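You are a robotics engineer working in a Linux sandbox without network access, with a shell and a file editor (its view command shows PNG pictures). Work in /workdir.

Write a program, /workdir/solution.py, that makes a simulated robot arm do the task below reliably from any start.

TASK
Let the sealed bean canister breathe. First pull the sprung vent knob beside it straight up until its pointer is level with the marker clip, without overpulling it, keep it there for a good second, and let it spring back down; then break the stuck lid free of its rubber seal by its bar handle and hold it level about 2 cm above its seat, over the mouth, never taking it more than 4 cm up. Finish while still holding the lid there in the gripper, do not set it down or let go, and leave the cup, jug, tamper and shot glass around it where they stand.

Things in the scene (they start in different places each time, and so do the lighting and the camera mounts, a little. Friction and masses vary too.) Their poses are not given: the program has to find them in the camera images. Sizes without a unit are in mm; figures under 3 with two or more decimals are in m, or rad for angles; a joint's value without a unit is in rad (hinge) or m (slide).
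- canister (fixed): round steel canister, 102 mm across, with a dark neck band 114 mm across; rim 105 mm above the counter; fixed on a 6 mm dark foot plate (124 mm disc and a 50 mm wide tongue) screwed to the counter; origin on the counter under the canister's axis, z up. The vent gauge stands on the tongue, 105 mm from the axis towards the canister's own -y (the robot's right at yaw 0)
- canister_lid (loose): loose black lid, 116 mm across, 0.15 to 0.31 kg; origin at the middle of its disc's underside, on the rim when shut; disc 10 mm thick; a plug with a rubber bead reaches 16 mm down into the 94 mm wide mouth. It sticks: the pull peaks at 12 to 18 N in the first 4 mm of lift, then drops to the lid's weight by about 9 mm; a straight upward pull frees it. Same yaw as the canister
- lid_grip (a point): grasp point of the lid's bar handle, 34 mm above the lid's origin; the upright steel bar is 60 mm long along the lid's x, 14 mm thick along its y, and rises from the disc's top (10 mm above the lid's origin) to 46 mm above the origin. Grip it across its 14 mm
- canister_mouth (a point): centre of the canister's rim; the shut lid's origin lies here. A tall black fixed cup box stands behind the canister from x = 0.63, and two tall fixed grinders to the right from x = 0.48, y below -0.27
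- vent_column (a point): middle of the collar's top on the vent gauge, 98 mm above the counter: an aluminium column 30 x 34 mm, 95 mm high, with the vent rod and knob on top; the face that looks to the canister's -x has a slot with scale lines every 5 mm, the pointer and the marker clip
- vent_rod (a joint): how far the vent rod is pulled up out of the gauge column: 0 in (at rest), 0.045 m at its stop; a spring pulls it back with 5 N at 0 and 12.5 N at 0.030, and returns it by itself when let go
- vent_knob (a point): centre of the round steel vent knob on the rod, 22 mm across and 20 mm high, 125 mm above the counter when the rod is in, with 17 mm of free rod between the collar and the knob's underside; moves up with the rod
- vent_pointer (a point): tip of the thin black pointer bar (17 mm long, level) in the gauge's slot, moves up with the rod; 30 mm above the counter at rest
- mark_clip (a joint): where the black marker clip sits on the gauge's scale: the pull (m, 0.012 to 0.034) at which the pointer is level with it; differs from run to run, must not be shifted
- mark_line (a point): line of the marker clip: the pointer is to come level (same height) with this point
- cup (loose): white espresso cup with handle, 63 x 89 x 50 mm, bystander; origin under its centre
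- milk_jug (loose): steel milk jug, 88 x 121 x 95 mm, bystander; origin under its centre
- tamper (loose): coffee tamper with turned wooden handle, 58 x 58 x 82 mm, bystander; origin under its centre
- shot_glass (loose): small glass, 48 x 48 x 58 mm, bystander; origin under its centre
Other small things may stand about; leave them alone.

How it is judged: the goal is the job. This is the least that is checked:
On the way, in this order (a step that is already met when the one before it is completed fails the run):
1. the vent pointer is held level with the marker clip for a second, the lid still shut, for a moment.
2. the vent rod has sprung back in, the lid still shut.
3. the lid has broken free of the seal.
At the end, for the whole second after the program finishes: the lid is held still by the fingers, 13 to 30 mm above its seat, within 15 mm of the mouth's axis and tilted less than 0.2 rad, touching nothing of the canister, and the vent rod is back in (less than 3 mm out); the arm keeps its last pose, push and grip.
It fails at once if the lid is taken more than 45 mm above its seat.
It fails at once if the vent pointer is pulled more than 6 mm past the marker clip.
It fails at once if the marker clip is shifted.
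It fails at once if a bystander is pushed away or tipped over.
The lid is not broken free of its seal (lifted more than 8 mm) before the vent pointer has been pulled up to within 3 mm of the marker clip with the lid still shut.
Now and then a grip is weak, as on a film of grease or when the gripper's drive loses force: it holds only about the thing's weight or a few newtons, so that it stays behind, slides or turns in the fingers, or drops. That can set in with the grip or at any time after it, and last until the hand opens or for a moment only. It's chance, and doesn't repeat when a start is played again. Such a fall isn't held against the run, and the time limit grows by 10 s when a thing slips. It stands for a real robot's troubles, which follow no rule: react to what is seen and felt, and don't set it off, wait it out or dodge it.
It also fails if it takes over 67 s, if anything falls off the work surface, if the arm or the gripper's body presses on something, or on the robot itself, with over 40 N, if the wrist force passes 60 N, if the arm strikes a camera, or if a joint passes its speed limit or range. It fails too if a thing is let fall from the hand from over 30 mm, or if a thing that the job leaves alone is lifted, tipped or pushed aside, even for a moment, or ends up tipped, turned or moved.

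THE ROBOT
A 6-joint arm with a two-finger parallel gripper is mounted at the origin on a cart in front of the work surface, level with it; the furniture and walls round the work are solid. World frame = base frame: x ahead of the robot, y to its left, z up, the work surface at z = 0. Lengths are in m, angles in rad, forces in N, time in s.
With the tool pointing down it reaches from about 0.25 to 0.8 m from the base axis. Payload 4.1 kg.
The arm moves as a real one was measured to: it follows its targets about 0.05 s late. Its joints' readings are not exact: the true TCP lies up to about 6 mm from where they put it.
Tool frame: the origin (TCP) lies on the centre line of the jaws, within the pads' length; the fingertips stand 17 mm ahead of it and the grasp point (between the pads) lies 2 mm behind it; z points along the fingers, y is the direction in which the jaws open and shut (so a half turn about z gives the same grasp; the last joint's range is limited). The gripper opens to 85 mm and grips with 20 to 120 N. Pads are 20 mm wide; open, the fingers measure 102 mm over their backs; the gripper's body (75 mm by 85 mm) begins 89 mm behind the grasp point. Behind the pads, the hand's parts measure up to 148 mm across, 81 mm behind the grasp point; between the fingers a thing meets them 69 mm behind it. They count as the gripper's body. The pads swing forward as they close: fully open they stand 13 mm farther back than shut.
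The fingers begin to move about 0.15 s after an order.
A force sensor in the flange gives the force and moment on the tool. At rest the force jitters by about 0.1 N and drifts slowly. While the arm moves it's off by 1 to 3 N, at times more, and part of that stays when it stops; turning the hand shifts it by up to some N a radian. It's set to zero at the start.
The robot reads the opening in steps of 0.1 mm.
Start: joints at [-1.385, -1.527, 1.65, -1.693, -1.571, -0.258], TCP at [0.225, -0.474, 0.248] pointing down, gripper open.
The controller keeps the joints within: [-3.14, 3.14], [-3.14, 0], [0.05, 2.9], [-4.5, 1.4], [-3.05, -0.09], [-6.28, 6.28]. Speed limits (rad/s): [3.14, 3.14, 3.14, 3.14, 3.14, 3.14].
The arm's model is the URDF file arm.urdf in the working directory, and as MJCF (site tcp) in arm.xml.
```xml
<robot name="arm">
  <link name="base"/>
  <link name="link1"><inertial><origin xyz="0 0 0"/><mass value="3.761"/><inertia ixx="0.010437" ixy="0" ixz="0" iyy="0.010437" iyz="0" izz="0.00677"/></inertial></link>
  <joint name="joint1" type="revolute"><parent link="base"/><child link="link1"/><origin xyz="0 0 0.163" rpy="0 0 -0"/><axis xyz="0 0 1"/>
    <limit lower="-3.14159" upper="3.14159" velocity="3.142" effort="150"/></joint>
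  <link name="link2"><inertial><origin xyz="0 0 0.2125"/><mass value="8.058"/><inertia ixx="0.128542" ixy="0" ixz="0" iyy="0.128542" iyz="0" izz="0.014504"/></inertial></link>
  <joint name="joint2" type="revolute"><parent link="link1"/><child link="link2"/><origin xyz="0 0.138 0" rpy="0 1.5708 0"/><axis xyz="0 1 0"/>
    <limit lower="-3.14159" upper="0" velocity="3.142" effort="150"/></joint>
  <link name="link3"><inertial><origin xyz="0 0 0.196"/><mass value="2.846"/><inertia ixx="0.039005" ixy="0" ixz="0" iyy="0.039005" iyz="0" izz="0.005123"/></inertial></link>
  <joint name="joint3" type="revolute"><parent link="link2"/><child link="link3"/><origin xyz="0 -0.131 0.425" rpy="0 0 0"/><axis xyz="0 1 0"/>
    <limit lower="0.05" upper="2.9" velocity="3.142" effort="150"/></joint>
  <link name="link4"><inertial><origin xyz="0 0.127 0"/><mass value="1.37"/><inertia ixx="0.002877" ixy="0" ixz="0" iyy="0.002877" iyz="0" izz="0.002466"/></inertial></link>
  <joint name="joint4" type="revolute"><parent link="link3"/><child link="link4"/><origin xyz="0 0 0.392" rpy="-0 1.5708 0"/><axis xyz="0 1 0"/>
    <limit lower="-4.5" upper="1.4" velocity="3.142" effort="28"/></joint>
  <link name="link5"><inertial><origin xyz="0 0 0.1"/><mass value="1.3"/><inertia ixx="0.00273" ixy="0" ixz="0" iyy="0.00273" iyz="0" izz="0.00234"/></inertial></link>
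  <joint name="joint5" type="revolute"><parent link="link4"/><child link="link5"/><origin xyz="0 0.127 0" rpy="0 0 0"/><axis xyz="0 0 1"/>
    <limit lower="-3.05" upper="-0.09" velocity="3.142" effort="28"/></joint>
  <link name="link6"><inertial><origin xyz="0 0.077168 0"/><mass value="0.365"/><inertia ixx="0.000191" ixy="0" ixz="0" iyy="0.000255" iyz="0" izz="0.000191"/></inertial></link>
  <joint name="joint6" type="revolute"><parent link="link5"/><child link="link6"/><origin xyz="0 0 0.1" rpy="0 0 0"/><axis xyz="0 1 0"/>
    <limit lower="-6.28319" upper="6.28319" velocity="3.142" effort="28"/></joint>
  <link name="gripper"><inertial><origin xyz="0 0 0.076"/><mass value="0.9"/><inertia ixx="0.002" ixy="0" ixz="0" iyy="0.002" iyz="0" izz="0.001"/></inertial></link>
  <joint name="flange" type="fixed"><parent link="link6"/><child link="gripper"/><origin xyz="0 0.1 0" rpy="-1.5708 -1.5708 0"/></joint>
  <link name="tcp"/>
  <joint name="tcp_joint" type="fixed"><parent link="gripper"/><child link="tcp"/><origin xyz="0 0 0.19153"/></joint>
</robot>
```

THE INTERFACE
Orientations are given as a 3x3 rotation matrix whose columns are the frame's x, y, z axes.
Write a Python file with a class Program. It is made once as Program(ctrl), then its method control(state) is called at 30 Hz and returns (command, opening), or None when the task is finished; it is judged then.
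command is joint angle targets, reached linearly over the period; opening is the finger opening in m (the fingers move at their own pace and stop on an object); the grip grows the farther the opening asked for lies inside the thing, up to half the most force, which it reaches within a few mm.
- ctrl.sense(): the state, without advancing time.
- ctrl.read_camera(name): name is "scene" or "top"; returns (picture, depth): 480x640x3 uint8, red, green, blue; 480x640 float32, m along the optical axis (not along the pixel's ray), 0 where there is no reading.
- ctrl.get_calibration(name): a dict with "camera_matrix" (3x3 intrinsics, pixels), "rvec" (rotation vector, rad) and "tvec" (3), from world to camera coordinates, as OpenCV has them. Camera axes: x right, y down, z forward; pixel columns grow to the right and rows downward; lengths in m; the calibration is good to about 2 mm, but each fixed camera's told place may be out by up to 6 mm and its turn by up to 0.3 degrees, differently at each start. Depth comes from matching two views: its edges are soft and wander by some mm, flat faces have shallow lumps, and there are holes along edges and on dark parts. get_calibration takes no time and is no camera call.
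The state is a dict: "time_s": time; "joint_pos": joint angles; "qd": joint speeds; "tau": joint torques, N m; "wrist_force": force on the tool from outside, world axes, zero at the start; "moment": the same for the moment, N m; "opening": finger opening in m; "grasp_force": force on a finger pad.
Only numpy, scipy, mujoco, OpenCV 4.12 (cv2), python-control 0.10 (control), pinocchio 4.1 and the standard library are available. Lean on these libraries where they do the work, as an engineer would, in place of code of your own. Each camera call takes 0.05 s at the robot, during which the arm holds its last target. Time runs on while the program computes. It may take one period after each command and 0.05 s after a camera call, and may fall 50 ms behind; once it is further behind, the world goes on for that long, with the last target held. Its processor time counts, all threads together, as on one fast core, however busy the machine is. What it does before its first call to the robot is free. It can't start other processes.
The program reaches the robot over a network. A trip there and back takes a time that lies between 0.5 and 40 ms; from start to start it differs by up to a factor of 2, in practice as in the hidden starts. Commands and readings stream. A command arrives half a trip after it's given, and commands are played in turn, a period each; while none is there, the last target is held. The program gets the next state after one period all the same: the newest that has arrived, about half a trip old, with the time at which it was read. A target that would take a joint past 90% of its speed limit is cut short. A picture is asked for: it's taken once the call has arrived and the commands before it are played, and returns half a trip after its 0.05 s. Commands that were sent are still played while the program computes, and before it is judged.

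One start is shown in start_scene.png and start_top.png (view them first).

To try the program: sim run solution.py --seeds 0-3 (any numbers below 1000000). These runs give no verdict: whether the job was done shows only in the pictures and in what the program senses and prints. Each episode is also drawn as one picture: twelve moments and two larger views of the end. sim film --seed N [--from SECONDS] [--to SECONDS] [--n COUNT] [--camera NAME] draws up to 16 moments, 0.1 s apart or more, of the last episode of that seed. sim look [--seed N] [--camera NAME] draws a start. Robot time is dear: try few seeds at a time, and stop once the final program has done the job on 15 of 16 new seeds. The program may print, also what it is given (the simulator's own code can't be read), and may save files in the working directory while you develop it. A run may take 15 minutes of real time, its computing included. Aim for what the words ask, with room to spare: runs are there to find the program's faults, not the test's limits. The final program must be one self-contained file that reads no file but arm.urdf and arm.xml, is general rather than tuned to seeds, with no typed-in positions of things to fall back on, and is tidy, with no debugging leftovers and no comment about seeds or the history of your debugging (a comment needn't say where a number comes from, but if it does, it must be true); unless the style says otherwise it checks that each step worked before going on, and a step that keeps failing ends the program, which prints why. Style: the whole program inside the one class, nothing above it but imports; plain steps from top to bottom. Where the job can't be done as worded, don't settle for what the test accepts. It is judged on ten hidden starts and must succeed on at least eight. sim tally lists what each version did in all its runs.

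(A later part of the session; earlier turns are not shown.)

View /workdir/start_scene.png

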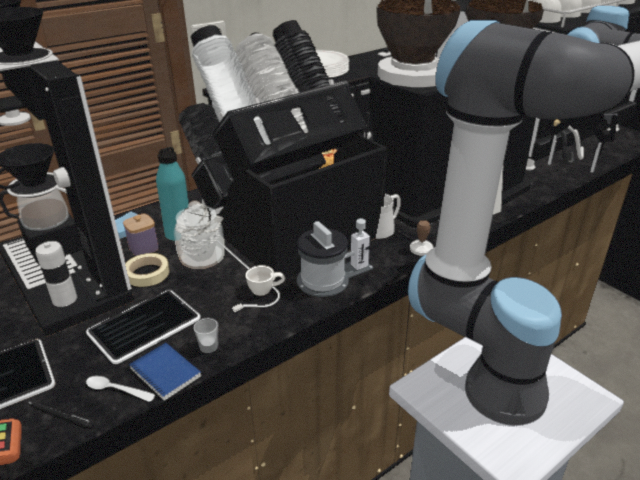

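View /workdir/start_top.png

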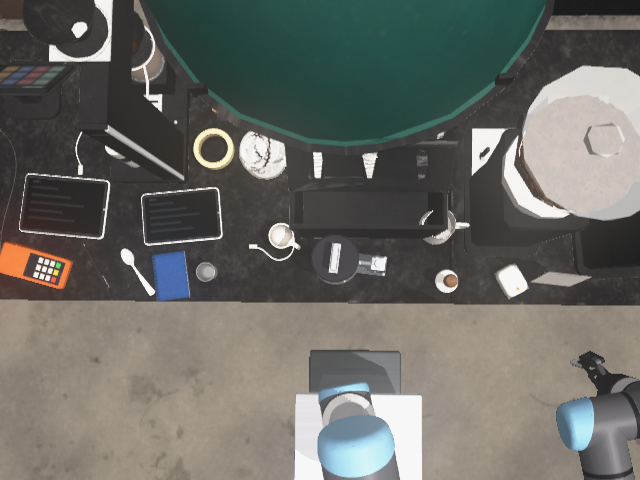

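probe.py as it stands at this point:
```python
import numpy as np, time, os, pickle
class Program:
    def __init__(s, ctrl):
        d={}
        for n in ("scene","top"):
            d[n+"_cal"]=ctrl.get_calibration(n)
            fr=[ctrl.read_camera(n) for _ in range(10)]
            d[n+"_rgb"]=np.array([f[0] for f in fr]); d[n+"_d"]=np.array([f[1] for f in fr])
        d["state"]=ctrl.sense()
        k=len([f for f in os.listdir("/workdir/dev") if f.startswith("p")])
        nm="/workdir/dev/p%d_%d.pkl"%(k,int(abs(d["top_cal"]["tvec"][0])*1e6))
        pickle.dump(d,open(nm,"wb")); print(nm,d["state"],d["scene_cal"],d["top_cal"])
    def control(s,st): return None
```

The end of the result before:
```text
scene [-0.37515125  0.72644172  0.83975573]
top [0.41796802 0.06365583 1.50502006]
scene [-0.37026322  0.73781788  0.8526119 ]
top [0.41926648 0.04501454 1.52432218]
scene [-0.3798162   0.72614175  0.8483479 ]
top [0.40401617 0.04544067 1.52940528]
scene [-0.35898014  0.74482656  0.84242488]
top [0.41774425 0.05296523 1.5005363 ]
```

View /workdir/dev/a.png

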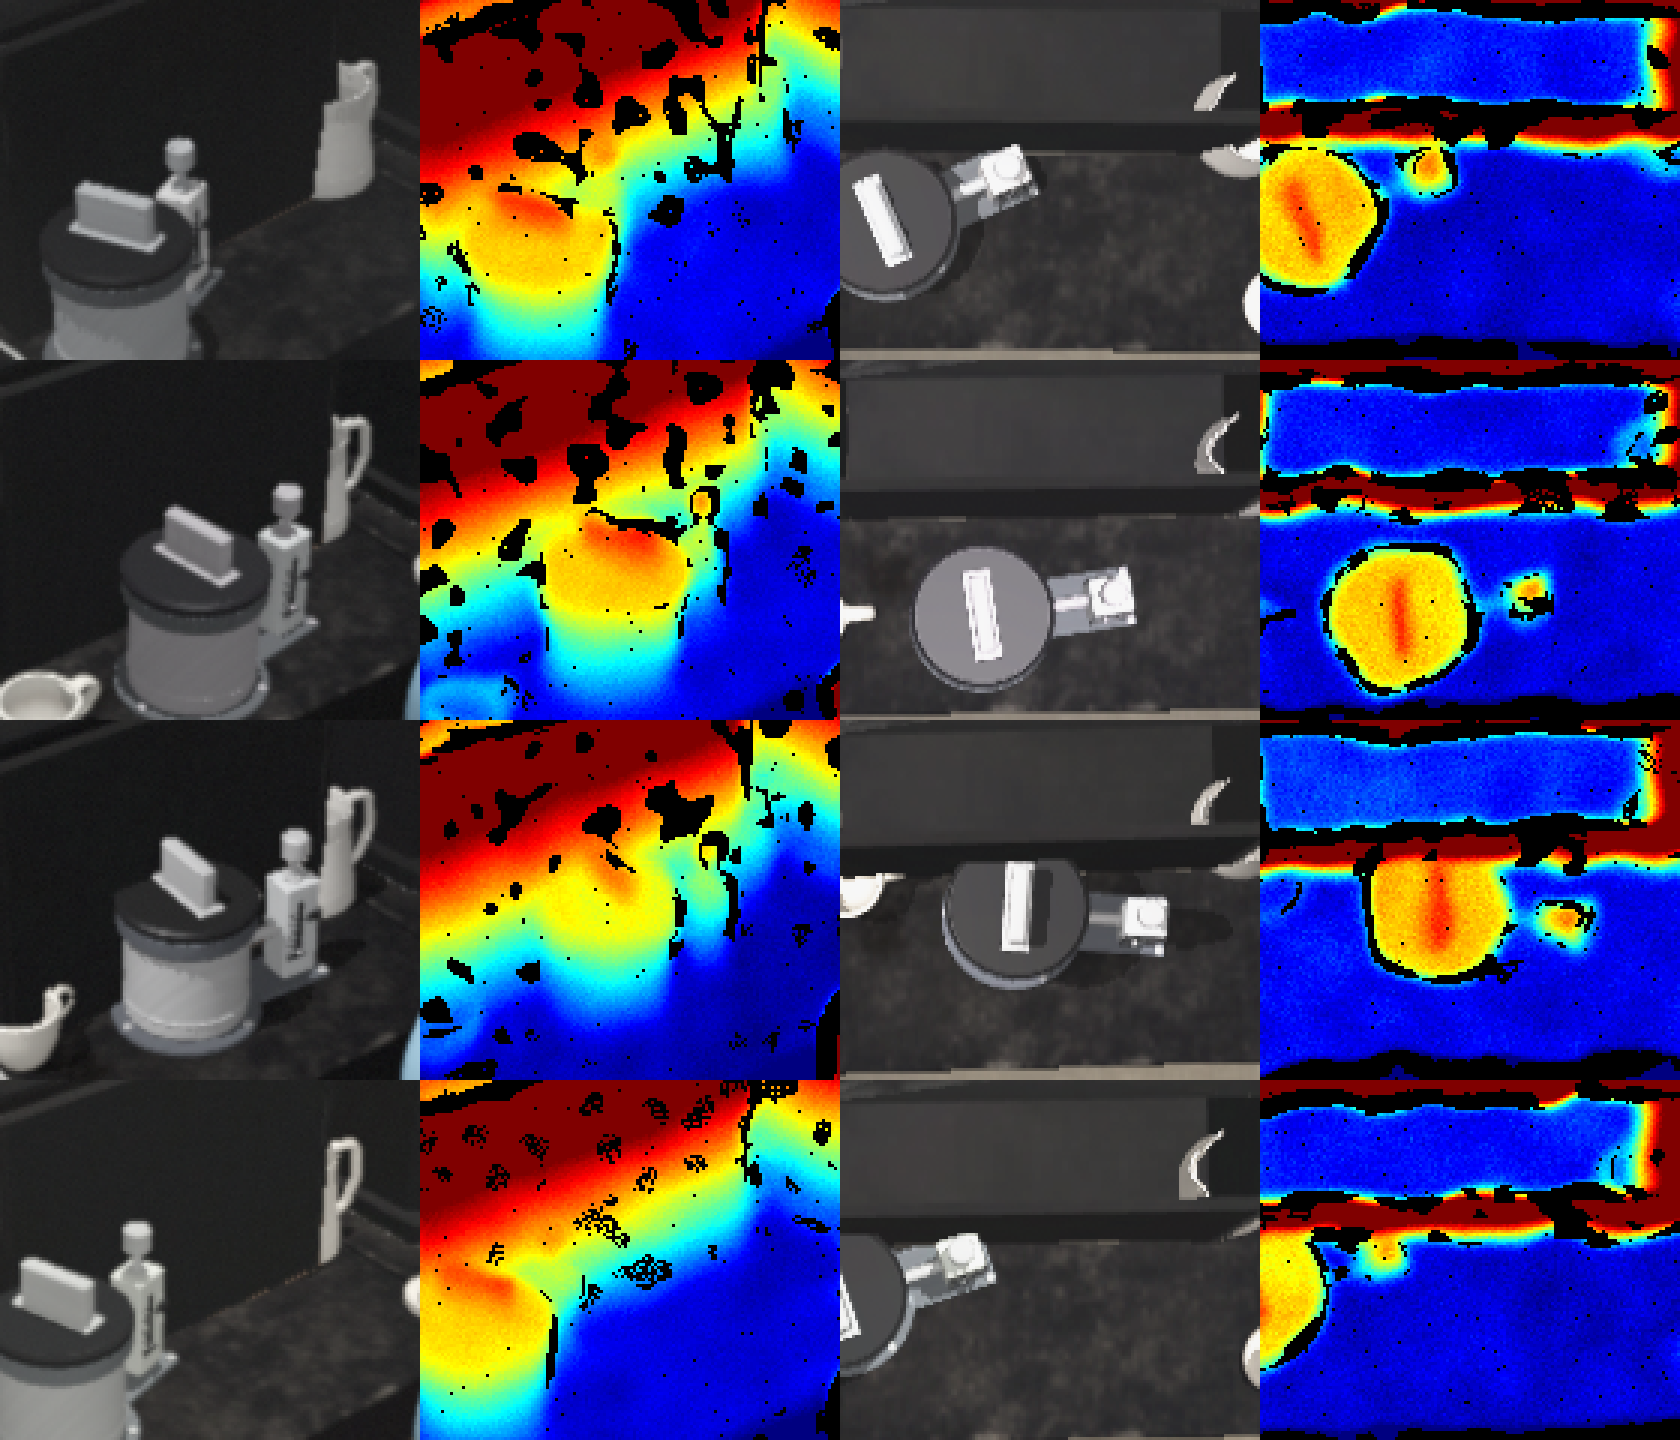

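```bash
cd /workdir; cat > dev/v2.py <<'E'
import pickle,glob,cv2,numpy as np
rows=[];r2=[]
def proj(c,P):
    return cv2.projectPoints(np.array(P,float).reshape(-1,3),c['rvec'],c['tvec'],c['camera_matrix'],None)[0].reshape(-1,2)
for f,(a,b),(e,g) in zip(sorted(glob.glob('dev/p*.pkl')),[(185,220),(285,570-360),(295,910-720),(140,1310-1080)],[(1000,175),(1110,595-360),(1145,920-720),(965,1255-1080)]):
    d=pickle.load(open(f,'rb'))
    c=d['scene_cal']
    u,v=proj(c,[.52,-.03,.08])[0].astype(int); u+=a//3-70; v+=b//3-60
    im=d['scene_rgb'].mean(0)[v-32:v+32,u-16:u+16][...,::-1]
    print(d['scene_rgb'][:,v-32:v+32,u-16:u+16].std(0).mean(), np.std(d['scene_d'][:,v,u]))
    rows.append(np.clip(im*1.4,0,255).astype(np.uint8))
    u,v=proj(d['top_cal'],[.52,-.03,.08])[0].astype(int); u+=(e-840)//3-70; v+=g//3-60
    r2.append(d['top_rgb'].mean(0)[v-16:v+16,u-16:u+16][...,::-1].astype(np.uint8))
cv2.imwrite('dev/a.png',cv2.resize(np.vstack([np.hstack(rows),np.hstack(r2)]),None,fx=13,fy=13,interpolation=cv2.INTER_CUBIC))
E
python3 dev/v2.py; sim look --seed 1 --camera wrist; sim look --seed 1; ls pics
```

View /workdir/dev/a.png

```text
2.3814948672389247 0.0057972884
2.243914745781153 0.0046292976
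2.190775866408616 0.0024795625
2.001939660941123 0.0065824655
picture: /workdir/pics/look_2.png
look_2.png
refused: cameras: scene, top
```

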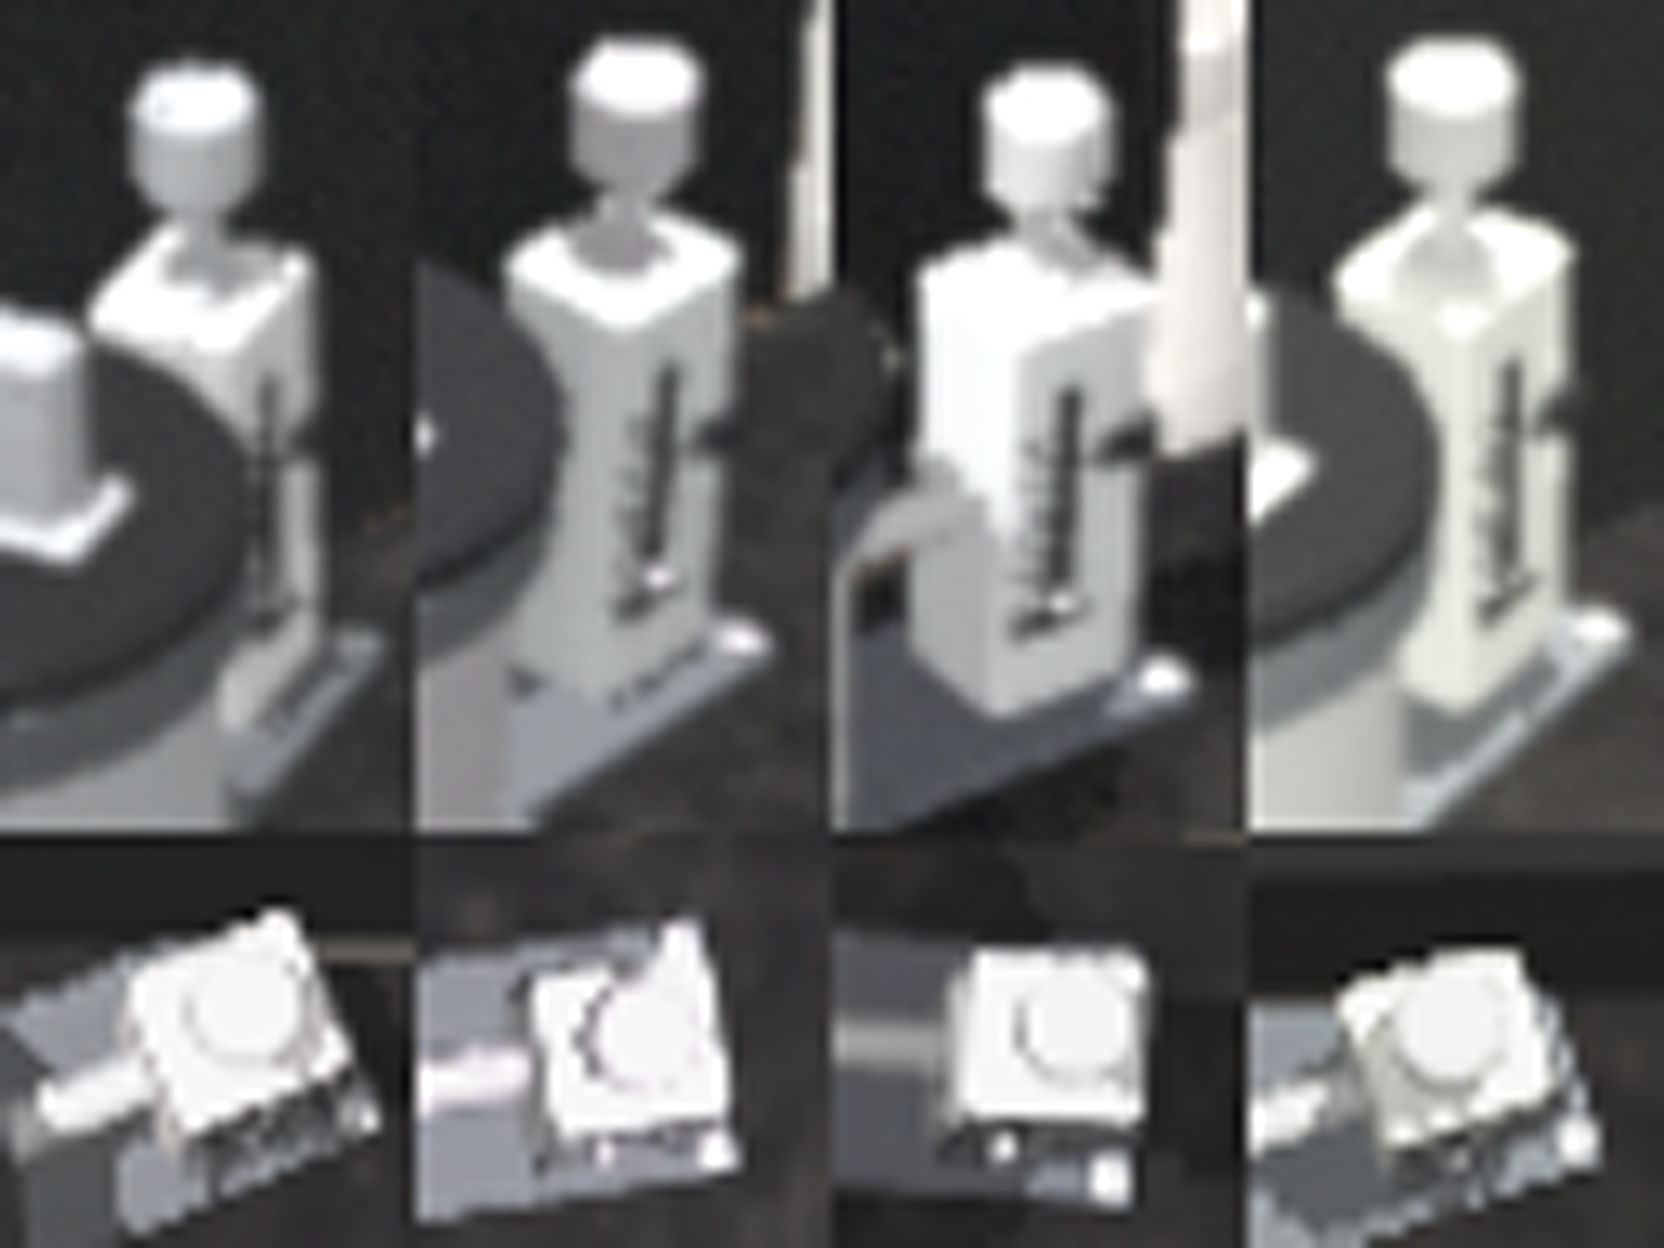

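View /workdir/pics/look_2.png

```bash
cd /workdir; sim film --seed 2 --n 1; sim tally; ls -la pics; python3 -c "
import cv2,glob
for f in glob.glob('pics/*'): print(f,cv2.imread(f).shape)"; python3 -c "import matplotlib" 
```

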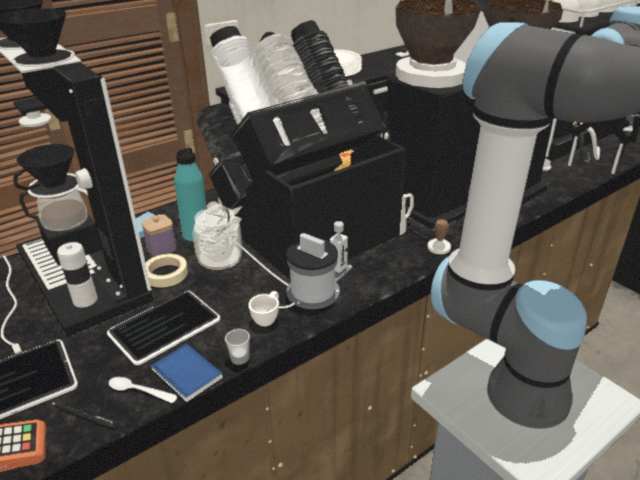

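```text
picture: /workdir/pics/part_0_2.png
version 1, probe.py: 4 runs, on seeds 0-3; peak wrist force 0 N, highest fall 0 mm, largest shift of a thing to be left alone 0 mm
The program as it stands hasn't run.
total 824
drwxr-xr-x 2 agent agent   4096 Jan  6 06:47 .
drwxr-xr-x 4 agent agent   4096 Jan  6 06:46 ..
-rw-r--r-- 1 agent agent 525270 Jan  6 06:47 look_2.png
-rw-r--r-- 1 agent agent 305195 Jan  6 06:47 part_0_2.png
pics/part_0_2.png (450, 1200, 3)
pics/look_2.png (480, 640, 3)
```

View /workdir/pics/part_0_2.png

```bash
cd /workdir; sed -i 's/range(10)/range(6)/' probe.py; sim run probe.py --seeds 4-13 | grep -v '^ ' ; ls dev
```

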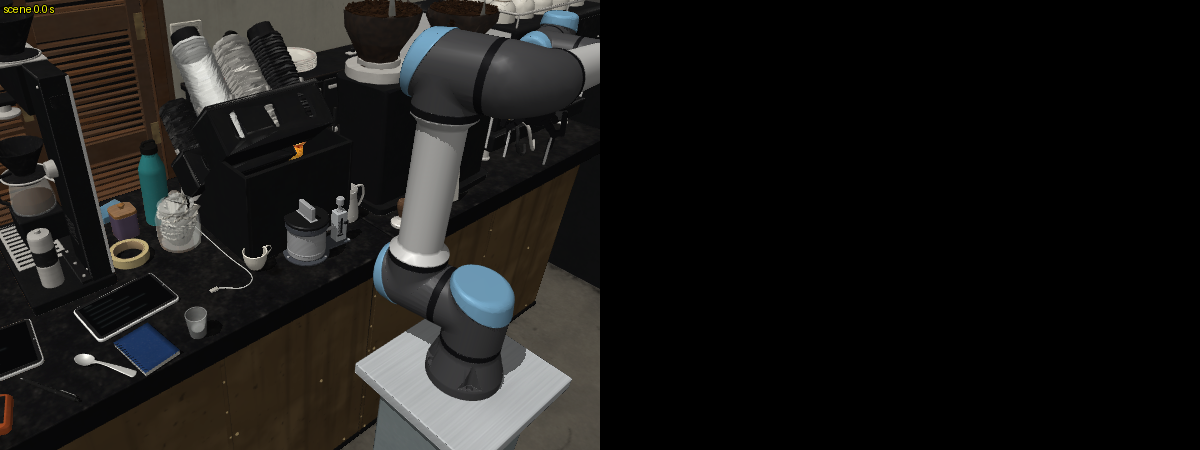

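```text
seed 4: ran (2.37 s)
seed 5: ran (2.26 s)
seed 6: ran (2.26 s)
seed 7: ran (2.33 s)
seed 8: ran (2.15 s)
seed 9: ran (2.33 s)
seed 10: ran (2.31 s)
seed 11: ran (2.18 s)
seed 12: ran (2.33 s)
seed 13: ran (2.16 s)
10 run
a.png
p0_60284.pkl
p10_45805.pkl
p11_52262.pkl
p12_31040.pkl
p13_67289.pkl
p1_54620.pkl
p2_64801.pkl
p3_53595.pkl
p4_56017.pkl
p5_26920.pkl
p6_56584.pkl
p7_31592.pkl
p8_42913.pkl
p9_60666.pkl
v.py
v2.py
```

```bash
cd /workdir; cat > dev/v3.py <<'E'
import pickle,glob,cv2,numpy as np
import matplotlib; matplotlib.use('Agg'); import matplotlib.pyplot as plt
fs=sorted(glob.glob('dev/p*.pkl'))
def cloud(d,n):
    c=d[n+'_cal']; R=cv2.Rodrigues(c['rvec'])[0];K=c['camera_matrix']
    D=np.median(d[n+'_d'],0); vv,uu=np.mgrid[:480,:640]
    P=(np.stack([(uu-K[0,2])/K[0,0]*D,(vv-K[1,2])/K[1,1]*D,D],-1)-c['tvec'])@R
    return P[D>0]
fig,ax=plt.subplots(4,4,figsize=(20,14)); ax=ax.ravel()
for i,f in enumerate(fs):
    d=pickle.load(open(f,'rb')); P=cloud(d,'top'); P=P[(abs(P[:,1])<.35)&(P[:,0]>.35)&(P[:,0]<.75)&(P[:,2]<.6)]
    P=P[np.argsort(P[:,2])]
    ax[i].scatter(-P[:,1],P[:,0],c=P[:,2],s=3,vmin=0,vmax=.25,cmap='jet'); ax[i].set_title(f); ax[i].set_aspect(1); ax[i].grid()
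for n in('top','scene'):
    P=cloud(d,n); Q=P[(abs(P[:,1])<.2)&(P[:,0]>.3)&(P[:,0]<.9)&(P[:,2]>-.05)&(P[:,2]<.9)]; ax[14].plot(Q[:,0],Q[:,2],',');ax[14].grid(True)
    Q=P[(P[:,2]>.15)&(P[:,2]<.9)&(P[:,0]>.2)&(P[:,0]<.9)&(abs(P[:,1])<.7)]; ax[15].scatter(-Q[:,1],Q[:,0],c=Q[:,2],s=1,vmin=0,vmax=.7,cmap='jet');ax[15].grid(True)
plt.tight_layout(); plt.savefig('dev/a.png',dpi=90)
E
python3 dev/v3.py
```

View /workdir/dev/a.png

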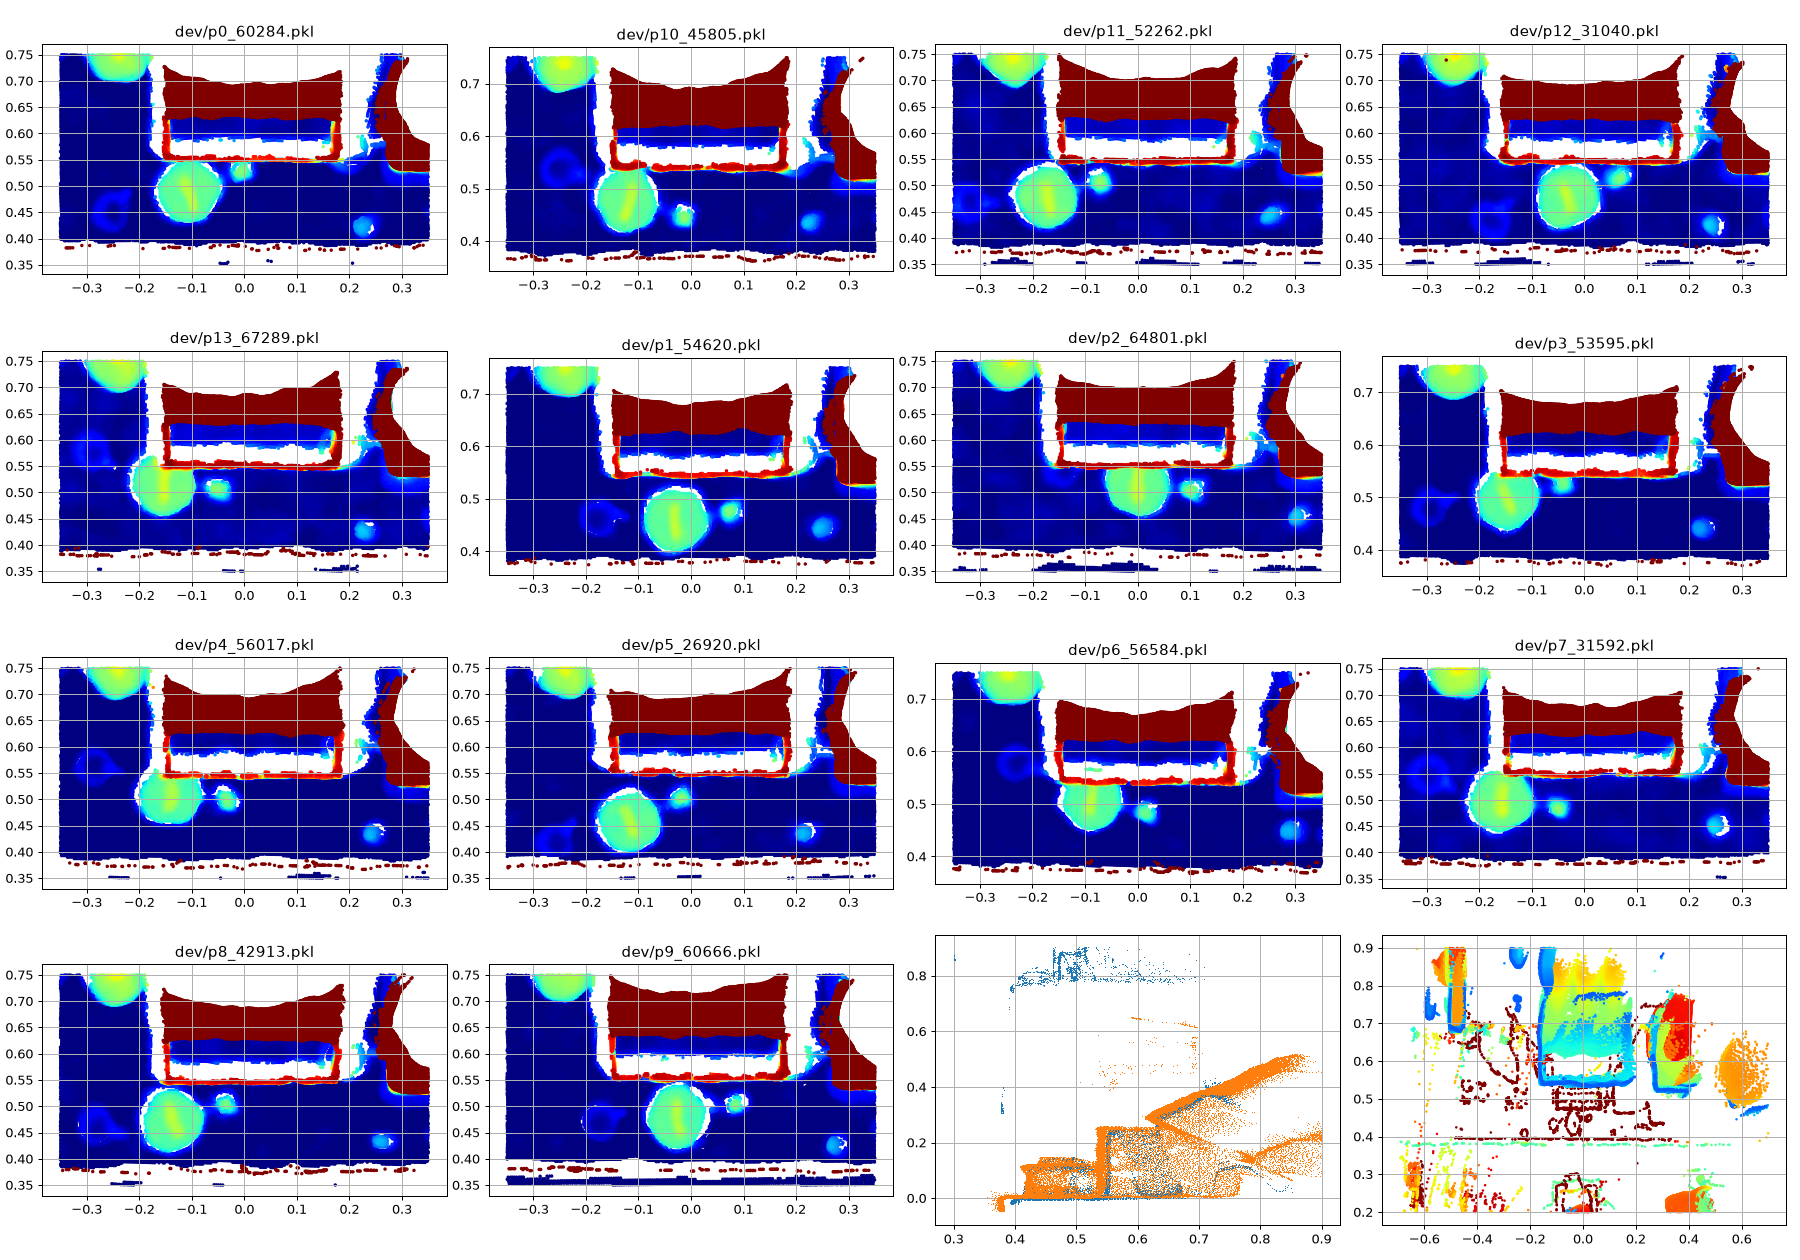

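```bash
cd /workdir; cat > dev/vis.py <<'E'
import pickle,glob,cv2,numpy as np,time
from scipy.optimize import least_squares
fs=sorted(glob.glob('/workdir/dev/p*.pkl'),key=lambda f:int(f.split('/')[-1][1:].split('_')[0]))
G=dict(cx=15,cy=17,cz0=6,ctop=95,collar=9,rod=4,band0=88,bpx=34,bpy=11,bpz=3,tongue=130,pipez=55,piper=4,
 slotw=2,slot0=27,slot1=78,sloty=0,ptx=3,pty=0,pth=1,clx=3,cly0=-4,cly1=-19,clh=2,tick0=3,tick1=9,blur=.6,lidr=58)
def cam(d,n):
    c=d[n+'_cal']; R=cv2.Rodrigues(c['rvec'])[0]
    return dict(P=c['camera_matrix']@np.c_[R,c['tvec']],eye=-R.T@c['tvec'],K=c['camera_matrix'],R=R,t=c['tvec'])
def cloud(c,D):
    vv,uu=np.nonzero(D>0); z=D[vv,uu]
    return (np.c_[uu*z,vv*z,z]@np.linalg.inv(c['K']).T-c['t'])@c['R']
def coarse(d):
    from scipy.spatial import cKDTree
    P=cloud(cam(d,'top'),np.median(d['top_d'][:3],0))
    cell=.004; ij=np.floor((P[:,:2]-[.25,-.5])/cell).astype(int); ok=((ij>=0)&(ij<[125,250])).all(1)
    H=np.full((125,250),np.nan,np.float32); P=P[ok];ij=ij[ok]; np.fmax.at(H,tuple(ij.T),P[:,2])
    hi=((H>.08)&(H<.165)).astype(np.float32); lid=((H>.102)&(H<.165)).astype(np.float32); lo=(H<.06).astype(np.float32)
    x,y=np.mgrid[-32:33,-32:33]*cell; r=np.hypot(x,y)
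    s=cv2.filter2D(lid-lo,-1,(r<.056).astype(np.float32))+cv2.filter2D(lo-lid,-1,((r>.064)&(r<.08)).astype(np.float32))
    i=np.unravel_index(s.argmax(),s.shape); xy=(np.array(i)+.5)*cell+[.25,-.5]
    Q=P[(P[:,2]>.08)&(P[:,2]<.145),:2]; ya=np.arange(-3.14,3.14,.02)
    n=cKDTree(Q).query_ball_point(xy+.105*np.c_[np.sin(ya),-np.cos(ya)],.016,return_length=True)
    return np.r_[xy,ya[n.argmax()]],s.max(),n.max()
def disc(r,y=0):
    a=np.arange(32)*np.pi/16; return np.c_[r*np.cos(a),y+r*np.sin(a)]
def rect(x0,x1,y0,y1): return np.array([[x0,y0],[x1,y0],[x1,y1],[x0,y1]],float)
def parts(g,clip=None,pull=0,lift=0):
    Y=-105; f=-g['cx']
    p=[('tongue',rect(-25,25,-g['tongue'],0),0,6),('foot',disc(62),0,6),
       ('col',rect(f,-f,Y-g['cy'],Y+g['cy']),6,g['ctop']),
       ('slot',rect(f-.1,f,Y+g['sloty']-g['slotw'],Y+g['sloty']+g['slotw']),g['slot0'],g['slot1']),
       ('tick',rect(f-.1,f,Y+g['tick0'],Y+g['tick1']),29,76),
       ('ptr',rect(f-g['ptx'],f-g['ptx']+1.5,Y+g['pty']-8.5,Y+g['pty']+8.5),30+pull-g['pth'],30+pull+g['pth'])]
    if clip is not None: p+=[('clip',rect(f-g['clx'],f,Y+g['cly1'],Y+g['cly0']),30+clip-g['clh'],30+clip+g['clh'])]
    p+=[('collar',disc(g['collar'],Y),95,98),('rod',disc(g['rod'],Y),98,115+pull),('knob',disc(11,Y),115+pull,135+pull),
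       ('pipe',rect(-g['piper'],g['piper'],Y+g['cy'],-50),g['pipez']-3,g['pipez']+3),
       ('body',disc(51),6,g['band0']),('band',disc(57),g['band0'],105),('lid',disc(g['lidr']),105+lift,115+lift),
       ('plate',rect(-g['bpx'],g['bpx'],-g['bpy'],g['bpy']),115+lift,115+g['bpz']+lift),('bar',rect(-30,30,-7,7),115+g['bpz']+lift,151+lift)]
    return p
def world(pose,L):
    c,s=np.cos(pose[2]),np.sin(pose[2]); return np.asarray(L)@np.array([[c,s,0],[-s,c,0],[0,0,1]])*1e-3+[pose[0],pose[1],0]
def proj(c,W):
    h=W@c['P'][:,:3].T+c['P'][:,3]; return h[...,:2]/h[...,2:]
S=6
def draw(c,pose,ps,box,blur):
    u0,v0,w,h=box; lab=np.zeros((h*S,w*S),np.uint8)
    for k,(nm,o,z0,z1) in enumerate(ps):
        n=len(o); W=world(pose,[np.c_[o,np.full(n,z)] for z in(z0,z1)])
        U=np.round((((proj(c,W)-[u0,v0])+.5)*S-.5)*16).astype(np.int32)
        e=np.roll(W[0],-1,0)-W[0]; t=c['eye']-W[0]; flat=nm in('slot','tick','ptr','clip')
        for i in np.nonzero(e[:,1]*t[:,0]-e[:,0]*t[:,1]>0)[0]:
            j=(i+1)%n; cv2.fillConvexPoly(lab,np.array([U[0,i],U[0,j],U[1,j],U[1,i]]),int(1+k*9+(0 if flat else 1+i*8//n)),8,4)
        cv2.fillConvexPoly(lab,U[1],1+k*9,8,4)
    L=1+9*len(ps); pix=(np.arange(h*S)[:,None]//S)*w+np.arange(w*S)//S
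    used=np.nonzero(np.bincount(lab.ravel(),minlength=L))[0]; lut=np.zeros(L,int); lut[used]=np.arange(len(used))
    A=np.bincount((pix*len(used)+lut[lab]).ravel(),minlength=h*w*len(used)).reshape(h,w,-1).astype(np.float32)/S**2
    return cv2.GaussianBlur(A,(5,5),blur).reshape(h*w,-1),used
def boxof(c,pose,ps,names=None,m=3):
    U=np.vstack([proj(c,world(pose,np.c_[o,np.full(len(o),z)])) for nm,o,z0,z1 in ps for z in(z0,z1) if names is None or nm in names])
    a=np.floor(U.min(0)).astype(int)-m; b=np.ceil(U.max(0)).astype(int)+m; return (*a,*(b-a+1))
def resid(c,img,pose,ps,box,blur,show=False):
    A,used=draw(c,pose,ps,box,blur); y=img[box[1]:box[1]+box[3],box[0]:box[0]+box[2]].ravel().astype(np.float32)
    w=np.ones_like(y)
    for _ in range(3):
        B=A.T*w; col=np.linalg.solve(B@A+.02*np.eye(A.shape[1]),B@y+.02*60); r=A@col.astype(np.float32)-y; w=1/(1+(r/15)**2)
    if show: return y.reshape(box[3],-1),(r+y).reshape(box[3],-1)
    return r
def fit(f,x0,step,it=8,scale=15):
    x0=np.array(x0,float); step=np.array(step,float)
    def jac(x): return np.stack([(f(x0+step*(x+e))-f(x0+step*(x-e)))/2 for e in np.eye(len(x))],1)
    s=least_squares(lambda x:f(x0+step*x),np.zeros(len(x0)),jac,loss='soft_l1',f_scale=scale,max_nfev=it,xtol=1e-2,ftol=1e-4,x_scale=5)
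    return x0+step*s.x,s.cost/len(s.fun)
def sheet(ims,cols,z,name='/workdir/dev/a.png'):
    h=max(i.shape[0] for i in ims); w=max(i.shape[1] for i in ims)
    ims=[np.pad(i,((0,h-i.shape[0]),(0,w-i.shape[1]+1))) for i in ims]; ims+=[ims[0]*0]*(-len(ims)%cols)
    M=np.vstack([np.hstack(ims[i:i+cols]) for i in range(0,len(ims),cols)])
    cv2.imwrite(name,cv2.resize(np.clip(M,0,255).astype(np.uint8),None,fx=z,fy=z,interpolation=cv2.INTER_CUBIC))
if __name__=='__main__':
    ims=[];out={}
    for f in fs:
        d=pickle.load(open(f,'rb')); p0,s,n=coarse(d); o=[p0]
        for nme in('scene','top'):
            c=cam(d,nme); img=d[nme+'_rgb'].mean((0,3)); ps=parts(G); box=boxof(c,p0,ps,m=5); t=time.time()
            p,_=fit(lambda x:resid(c,img,x,ps,box,1.5),p0,[.002,.002,.02])
            p,cost=fit(lambda x:resid(c,img,x,ps,box,.6),p,[.0007,.0007,.007]); o.append(p)
            ims+=resid(c,img,p,ps,box,.6,True)
        out[f]=(o,d['scene_rgb'].mean((0,3)),cam(d,'scene'))
        print(f[13:17],s,n,np.round(o[0],3),np.round(o[1],4),np.round((o[2]-o[1])*1e3,1),round(time.time()-t,2))
    sheet(ims,8,2.2); pickle.dump(out,open('/workdir/dev/fit.pk','wb'))
E
OMP_NUM_THREADS=1 OPENBLAS_NUM_THREADS=1 python3 dev/vis.py
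```

View /workdir/dev/a.png

```text
p0_6 881.0 118 [0.488 0.106 0.4  ] [0.4721 0.1058 0.4071] [14.   0.2  1.2] 0.63
p1_5 978.0 97 [0.46 0.03 0.16] [0.4647 0.0343 0.1476] [-7.  -6.  20.4] 0.33
p2_6 799.0 7 [ 0.748  0.246 -0.86 ] [ 0.7479  0.2511 -0.68  ] [   3.6  -12.8 -154.4] 1.03
p3_5 894.0 0 [ 0.748  0.25  -3.14 ] [ 0.7497  0.2479 -3.1528] [ -8.7  -5.  -35.4] 0.57
p4_5 796.0 8 [ 0.748  0.242 -0.9  ] [ 0.7602  0.2436 -0.9381] [-16.1  -9.5  51.4] 0.63
p5_2 927.0 90 [0.46  0.118 0.4  ] [0.4643 0.1187 0.4269] [-8.5 -3.2  5.9] 0.42
p6_5 878.0 0 [ 0.748  0.242 -3.14 ] [ 0.7508  0.2441 -3.0971] [ -11.6   -9.4 -126.3] 0.76
p7_3 902.0 69 [ 0.496  0.162 -0.12 ] [ 0.4857  0.1609 -0.1222] [11.9 -4.6  8.7] 0.48
p8_4 924.0 83 [0.472 0.138 0.28 ] [0.4714 0.1335 0.3012] [-1.2  1.2 -0.4] 0.49
p9_6 871.0 67 [0.48  0.022 0.22 ] [0.4684 0.0266 0.204 ] [11.2 -2.7  5.8] 0.66
p10_ 893.0 93 [ 0.476  0.122 -0.26 ] [ 0.4801  0.12   -0.2667] [-2.8 -2.9 12.4] 0.63
p11_ 947.0 127 [0.48  0.174 0.24 ] [0.4867 0.169  0.2875] [-11.7   1.8   8. ] 0.41
p12_ 897.0 105 [0.476 0.03  0.38 ] [0.4779 0.0235 0.4004] [-2.6  7.3 17.2] 0.57
p13_ 809.0 118 [ 0.512  0.154 -0.08 ] [ 0.5109  0.1461 -0.0984] [ 4.1  4.2 12.4] 0.6
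```

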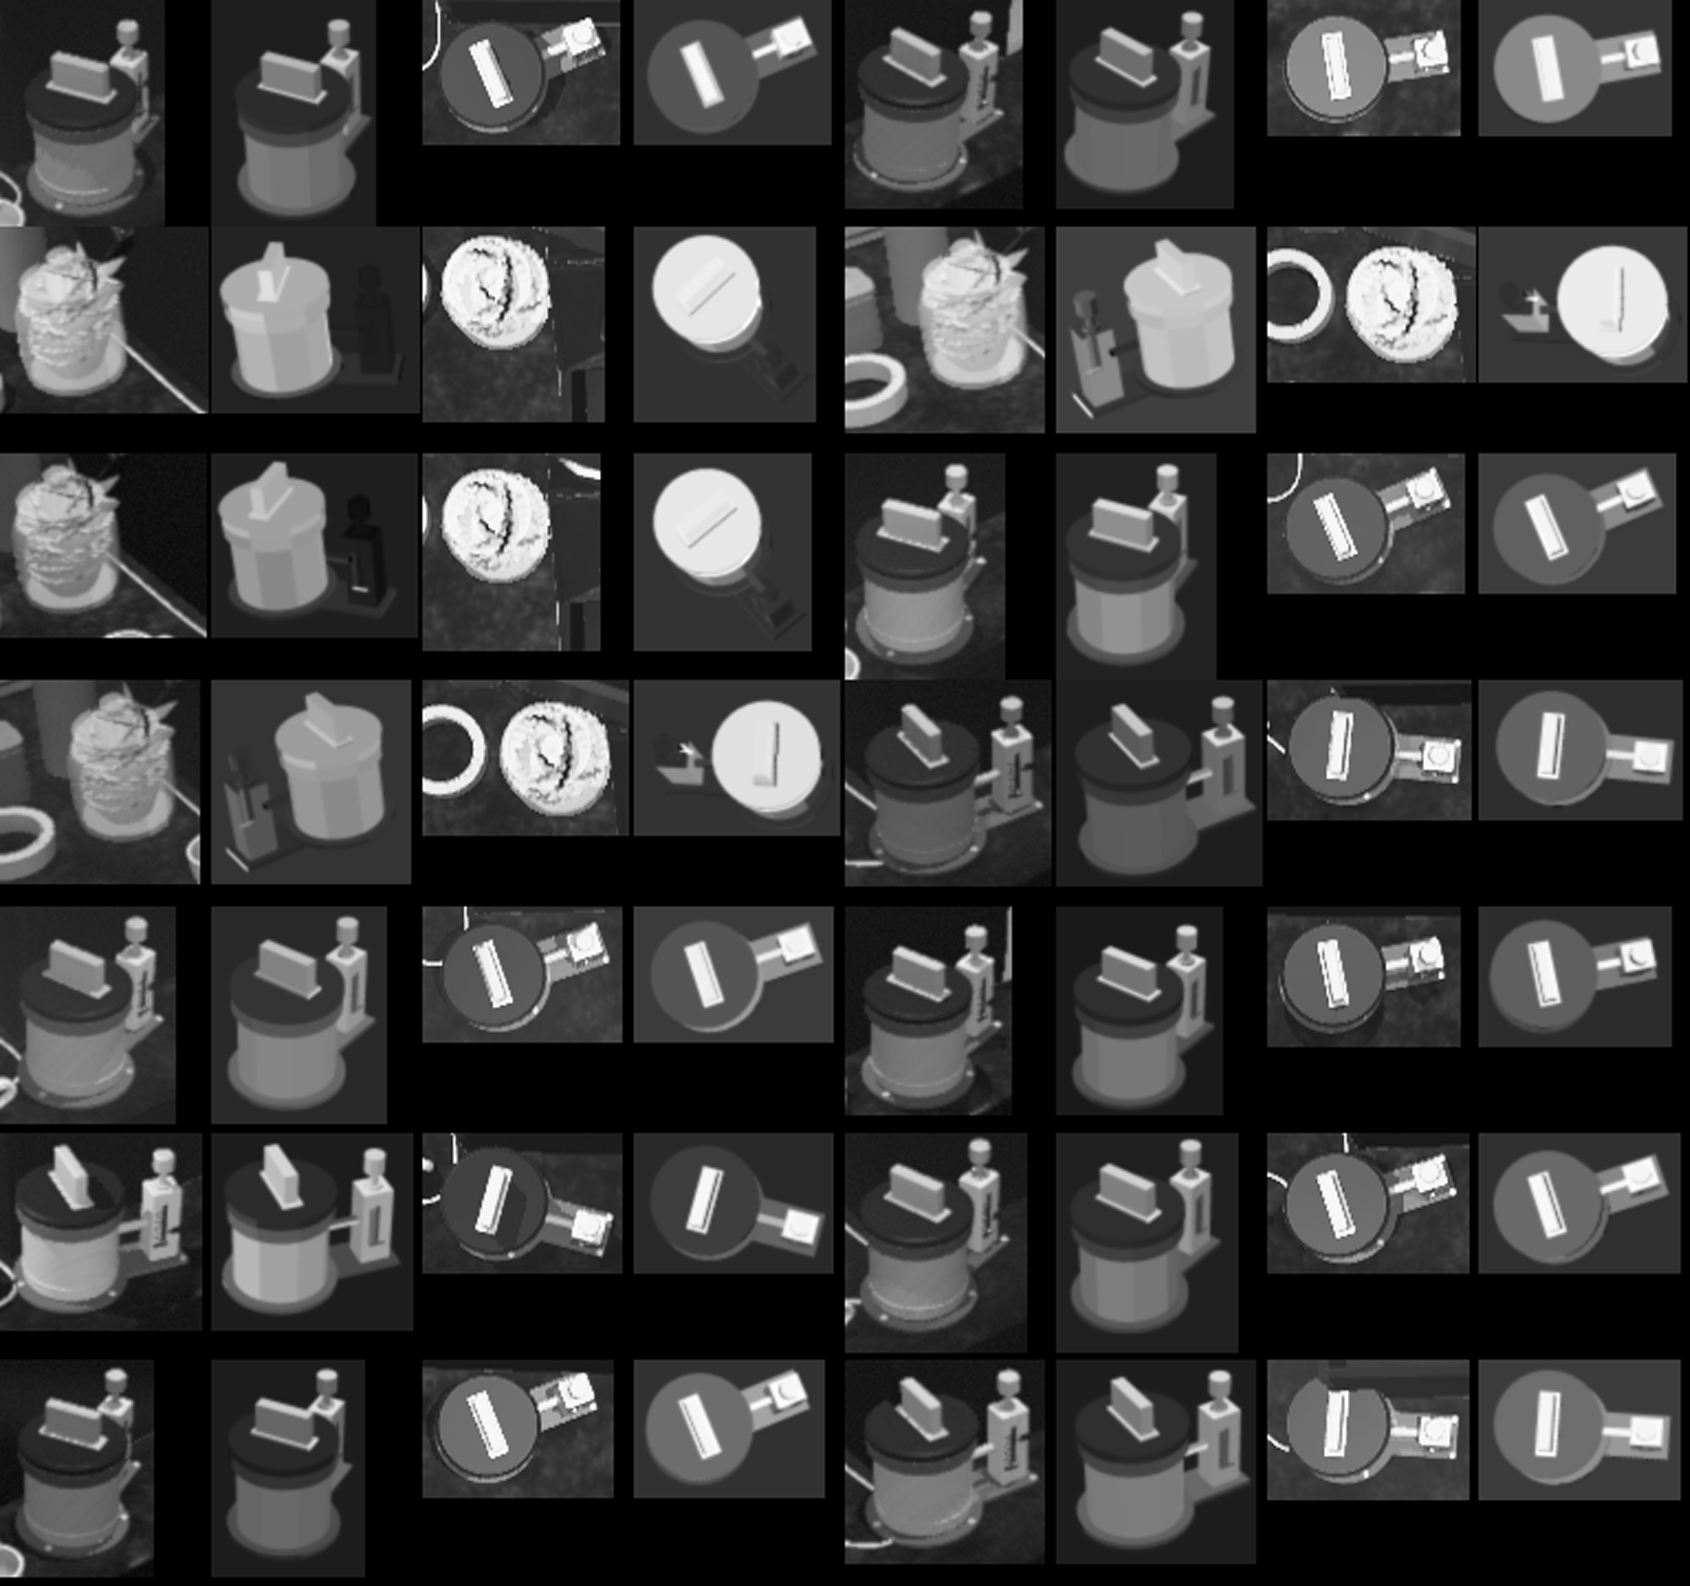

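```bash
cd /workdir; export OMP_NUM_THREADS=1 OPENBLAS_NUM_THREADS=1; sed -i 's/    i=np.unravel_index(s.argmax/    s[85:]=0; i=np.unravel_index(s.argmax/' dev/vis.py; python3 dev/vis.py; cat > dev/z.py <<'E'
from vis import *
out=pickle.load(open('/workdir/dev/fit.pk','rb')); ims=[]
for f,(o,img,c) in out.items():
    u,v=proj(c,world(o[1],[-15,-105,65])).round().astype(int)
    ims.append(img[v-22:v+22,u-11:u+9]*1.5)
sheet(ims,7,12)
E
cd dev; python3 z.py
```

View /workdir/dev/a.png

```text
p0_6 881.0 118 [0.488 0.106 0.4  ] [0.4721 0.1058 0.4071] [14.   0.2  1.2] 0.42
p1_5 978.0 97 [0.46 0.03 0.16] [0.4647 0.0343 0.1476] [-7.  -6.  20.4] 0.27
p2_6 781.0 104 [ 0.512  0.002 -0.1  ] [ 0.4995  0.013  -0.0973] [ 15.5 -10.9   5.5] 0.53
p3_5 839.0 113 [0.496 0.146 0.3  ] [0.4983 0.1409 0.306 ] [-2.7  1.7 -9.2] 0.47
p4_5 765.0 101 [ 0.508  0.142 -0.1  ] [ 0.5122  0.1417 -0.0787] [-6.5 -2.5  7.4] 0.65
p5_2 927.0 90 [0.46  0.118 0.4  ] [0.4643 0.1187 0.4269] [-8.5 -3.2  5.9] 0.45
p6_5 710.0 93 [ 0.508  0.09  -0.28 ] [ 0.5153  0.0869 -0.2216] [-5.9 -0.   2.2] 0.62
p7_3 902.0 69 [ 0.496  0.162 -0.12 ] [ 0.4857  0.1609 -0.1222] [11.9 -4.6  8.7] 0.62
p8_4 924.0 83 [0.472 0.138 0.28 ] [0.4714 0.1335 0.3012] [-1.2  1.2 -0.4] 0.67
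p9_6 871.0 67 [0.48  0.022 0.22 ] [0.4684 0.0266 0.204 ] [11.2 -2.7  5.8] 0.53
p10_ 893.0 93 [ 0.476  0.122 -0.26 ] [ 0.4801  0.12   -0.2667] [-2.8 -2.9 12.4] 0.49
p11_ 947.0 127 [0.48  0.174 0.24 ] [0.4867 0.169  0.2875] [-11.7   1.8   8. ] 0.49
p12_ 897.0 105 [0.476 0.03  0.38 ] [0.4779 0.0235 0.4004] [-2.6  7.3 17.2] 0.58
p13_ 809.0 118 [ 0.512  0.154 -0.08 ] [ 0.5109  0.1461 -0.0984] [ 4.1  4.2 12.4] 0.58
```

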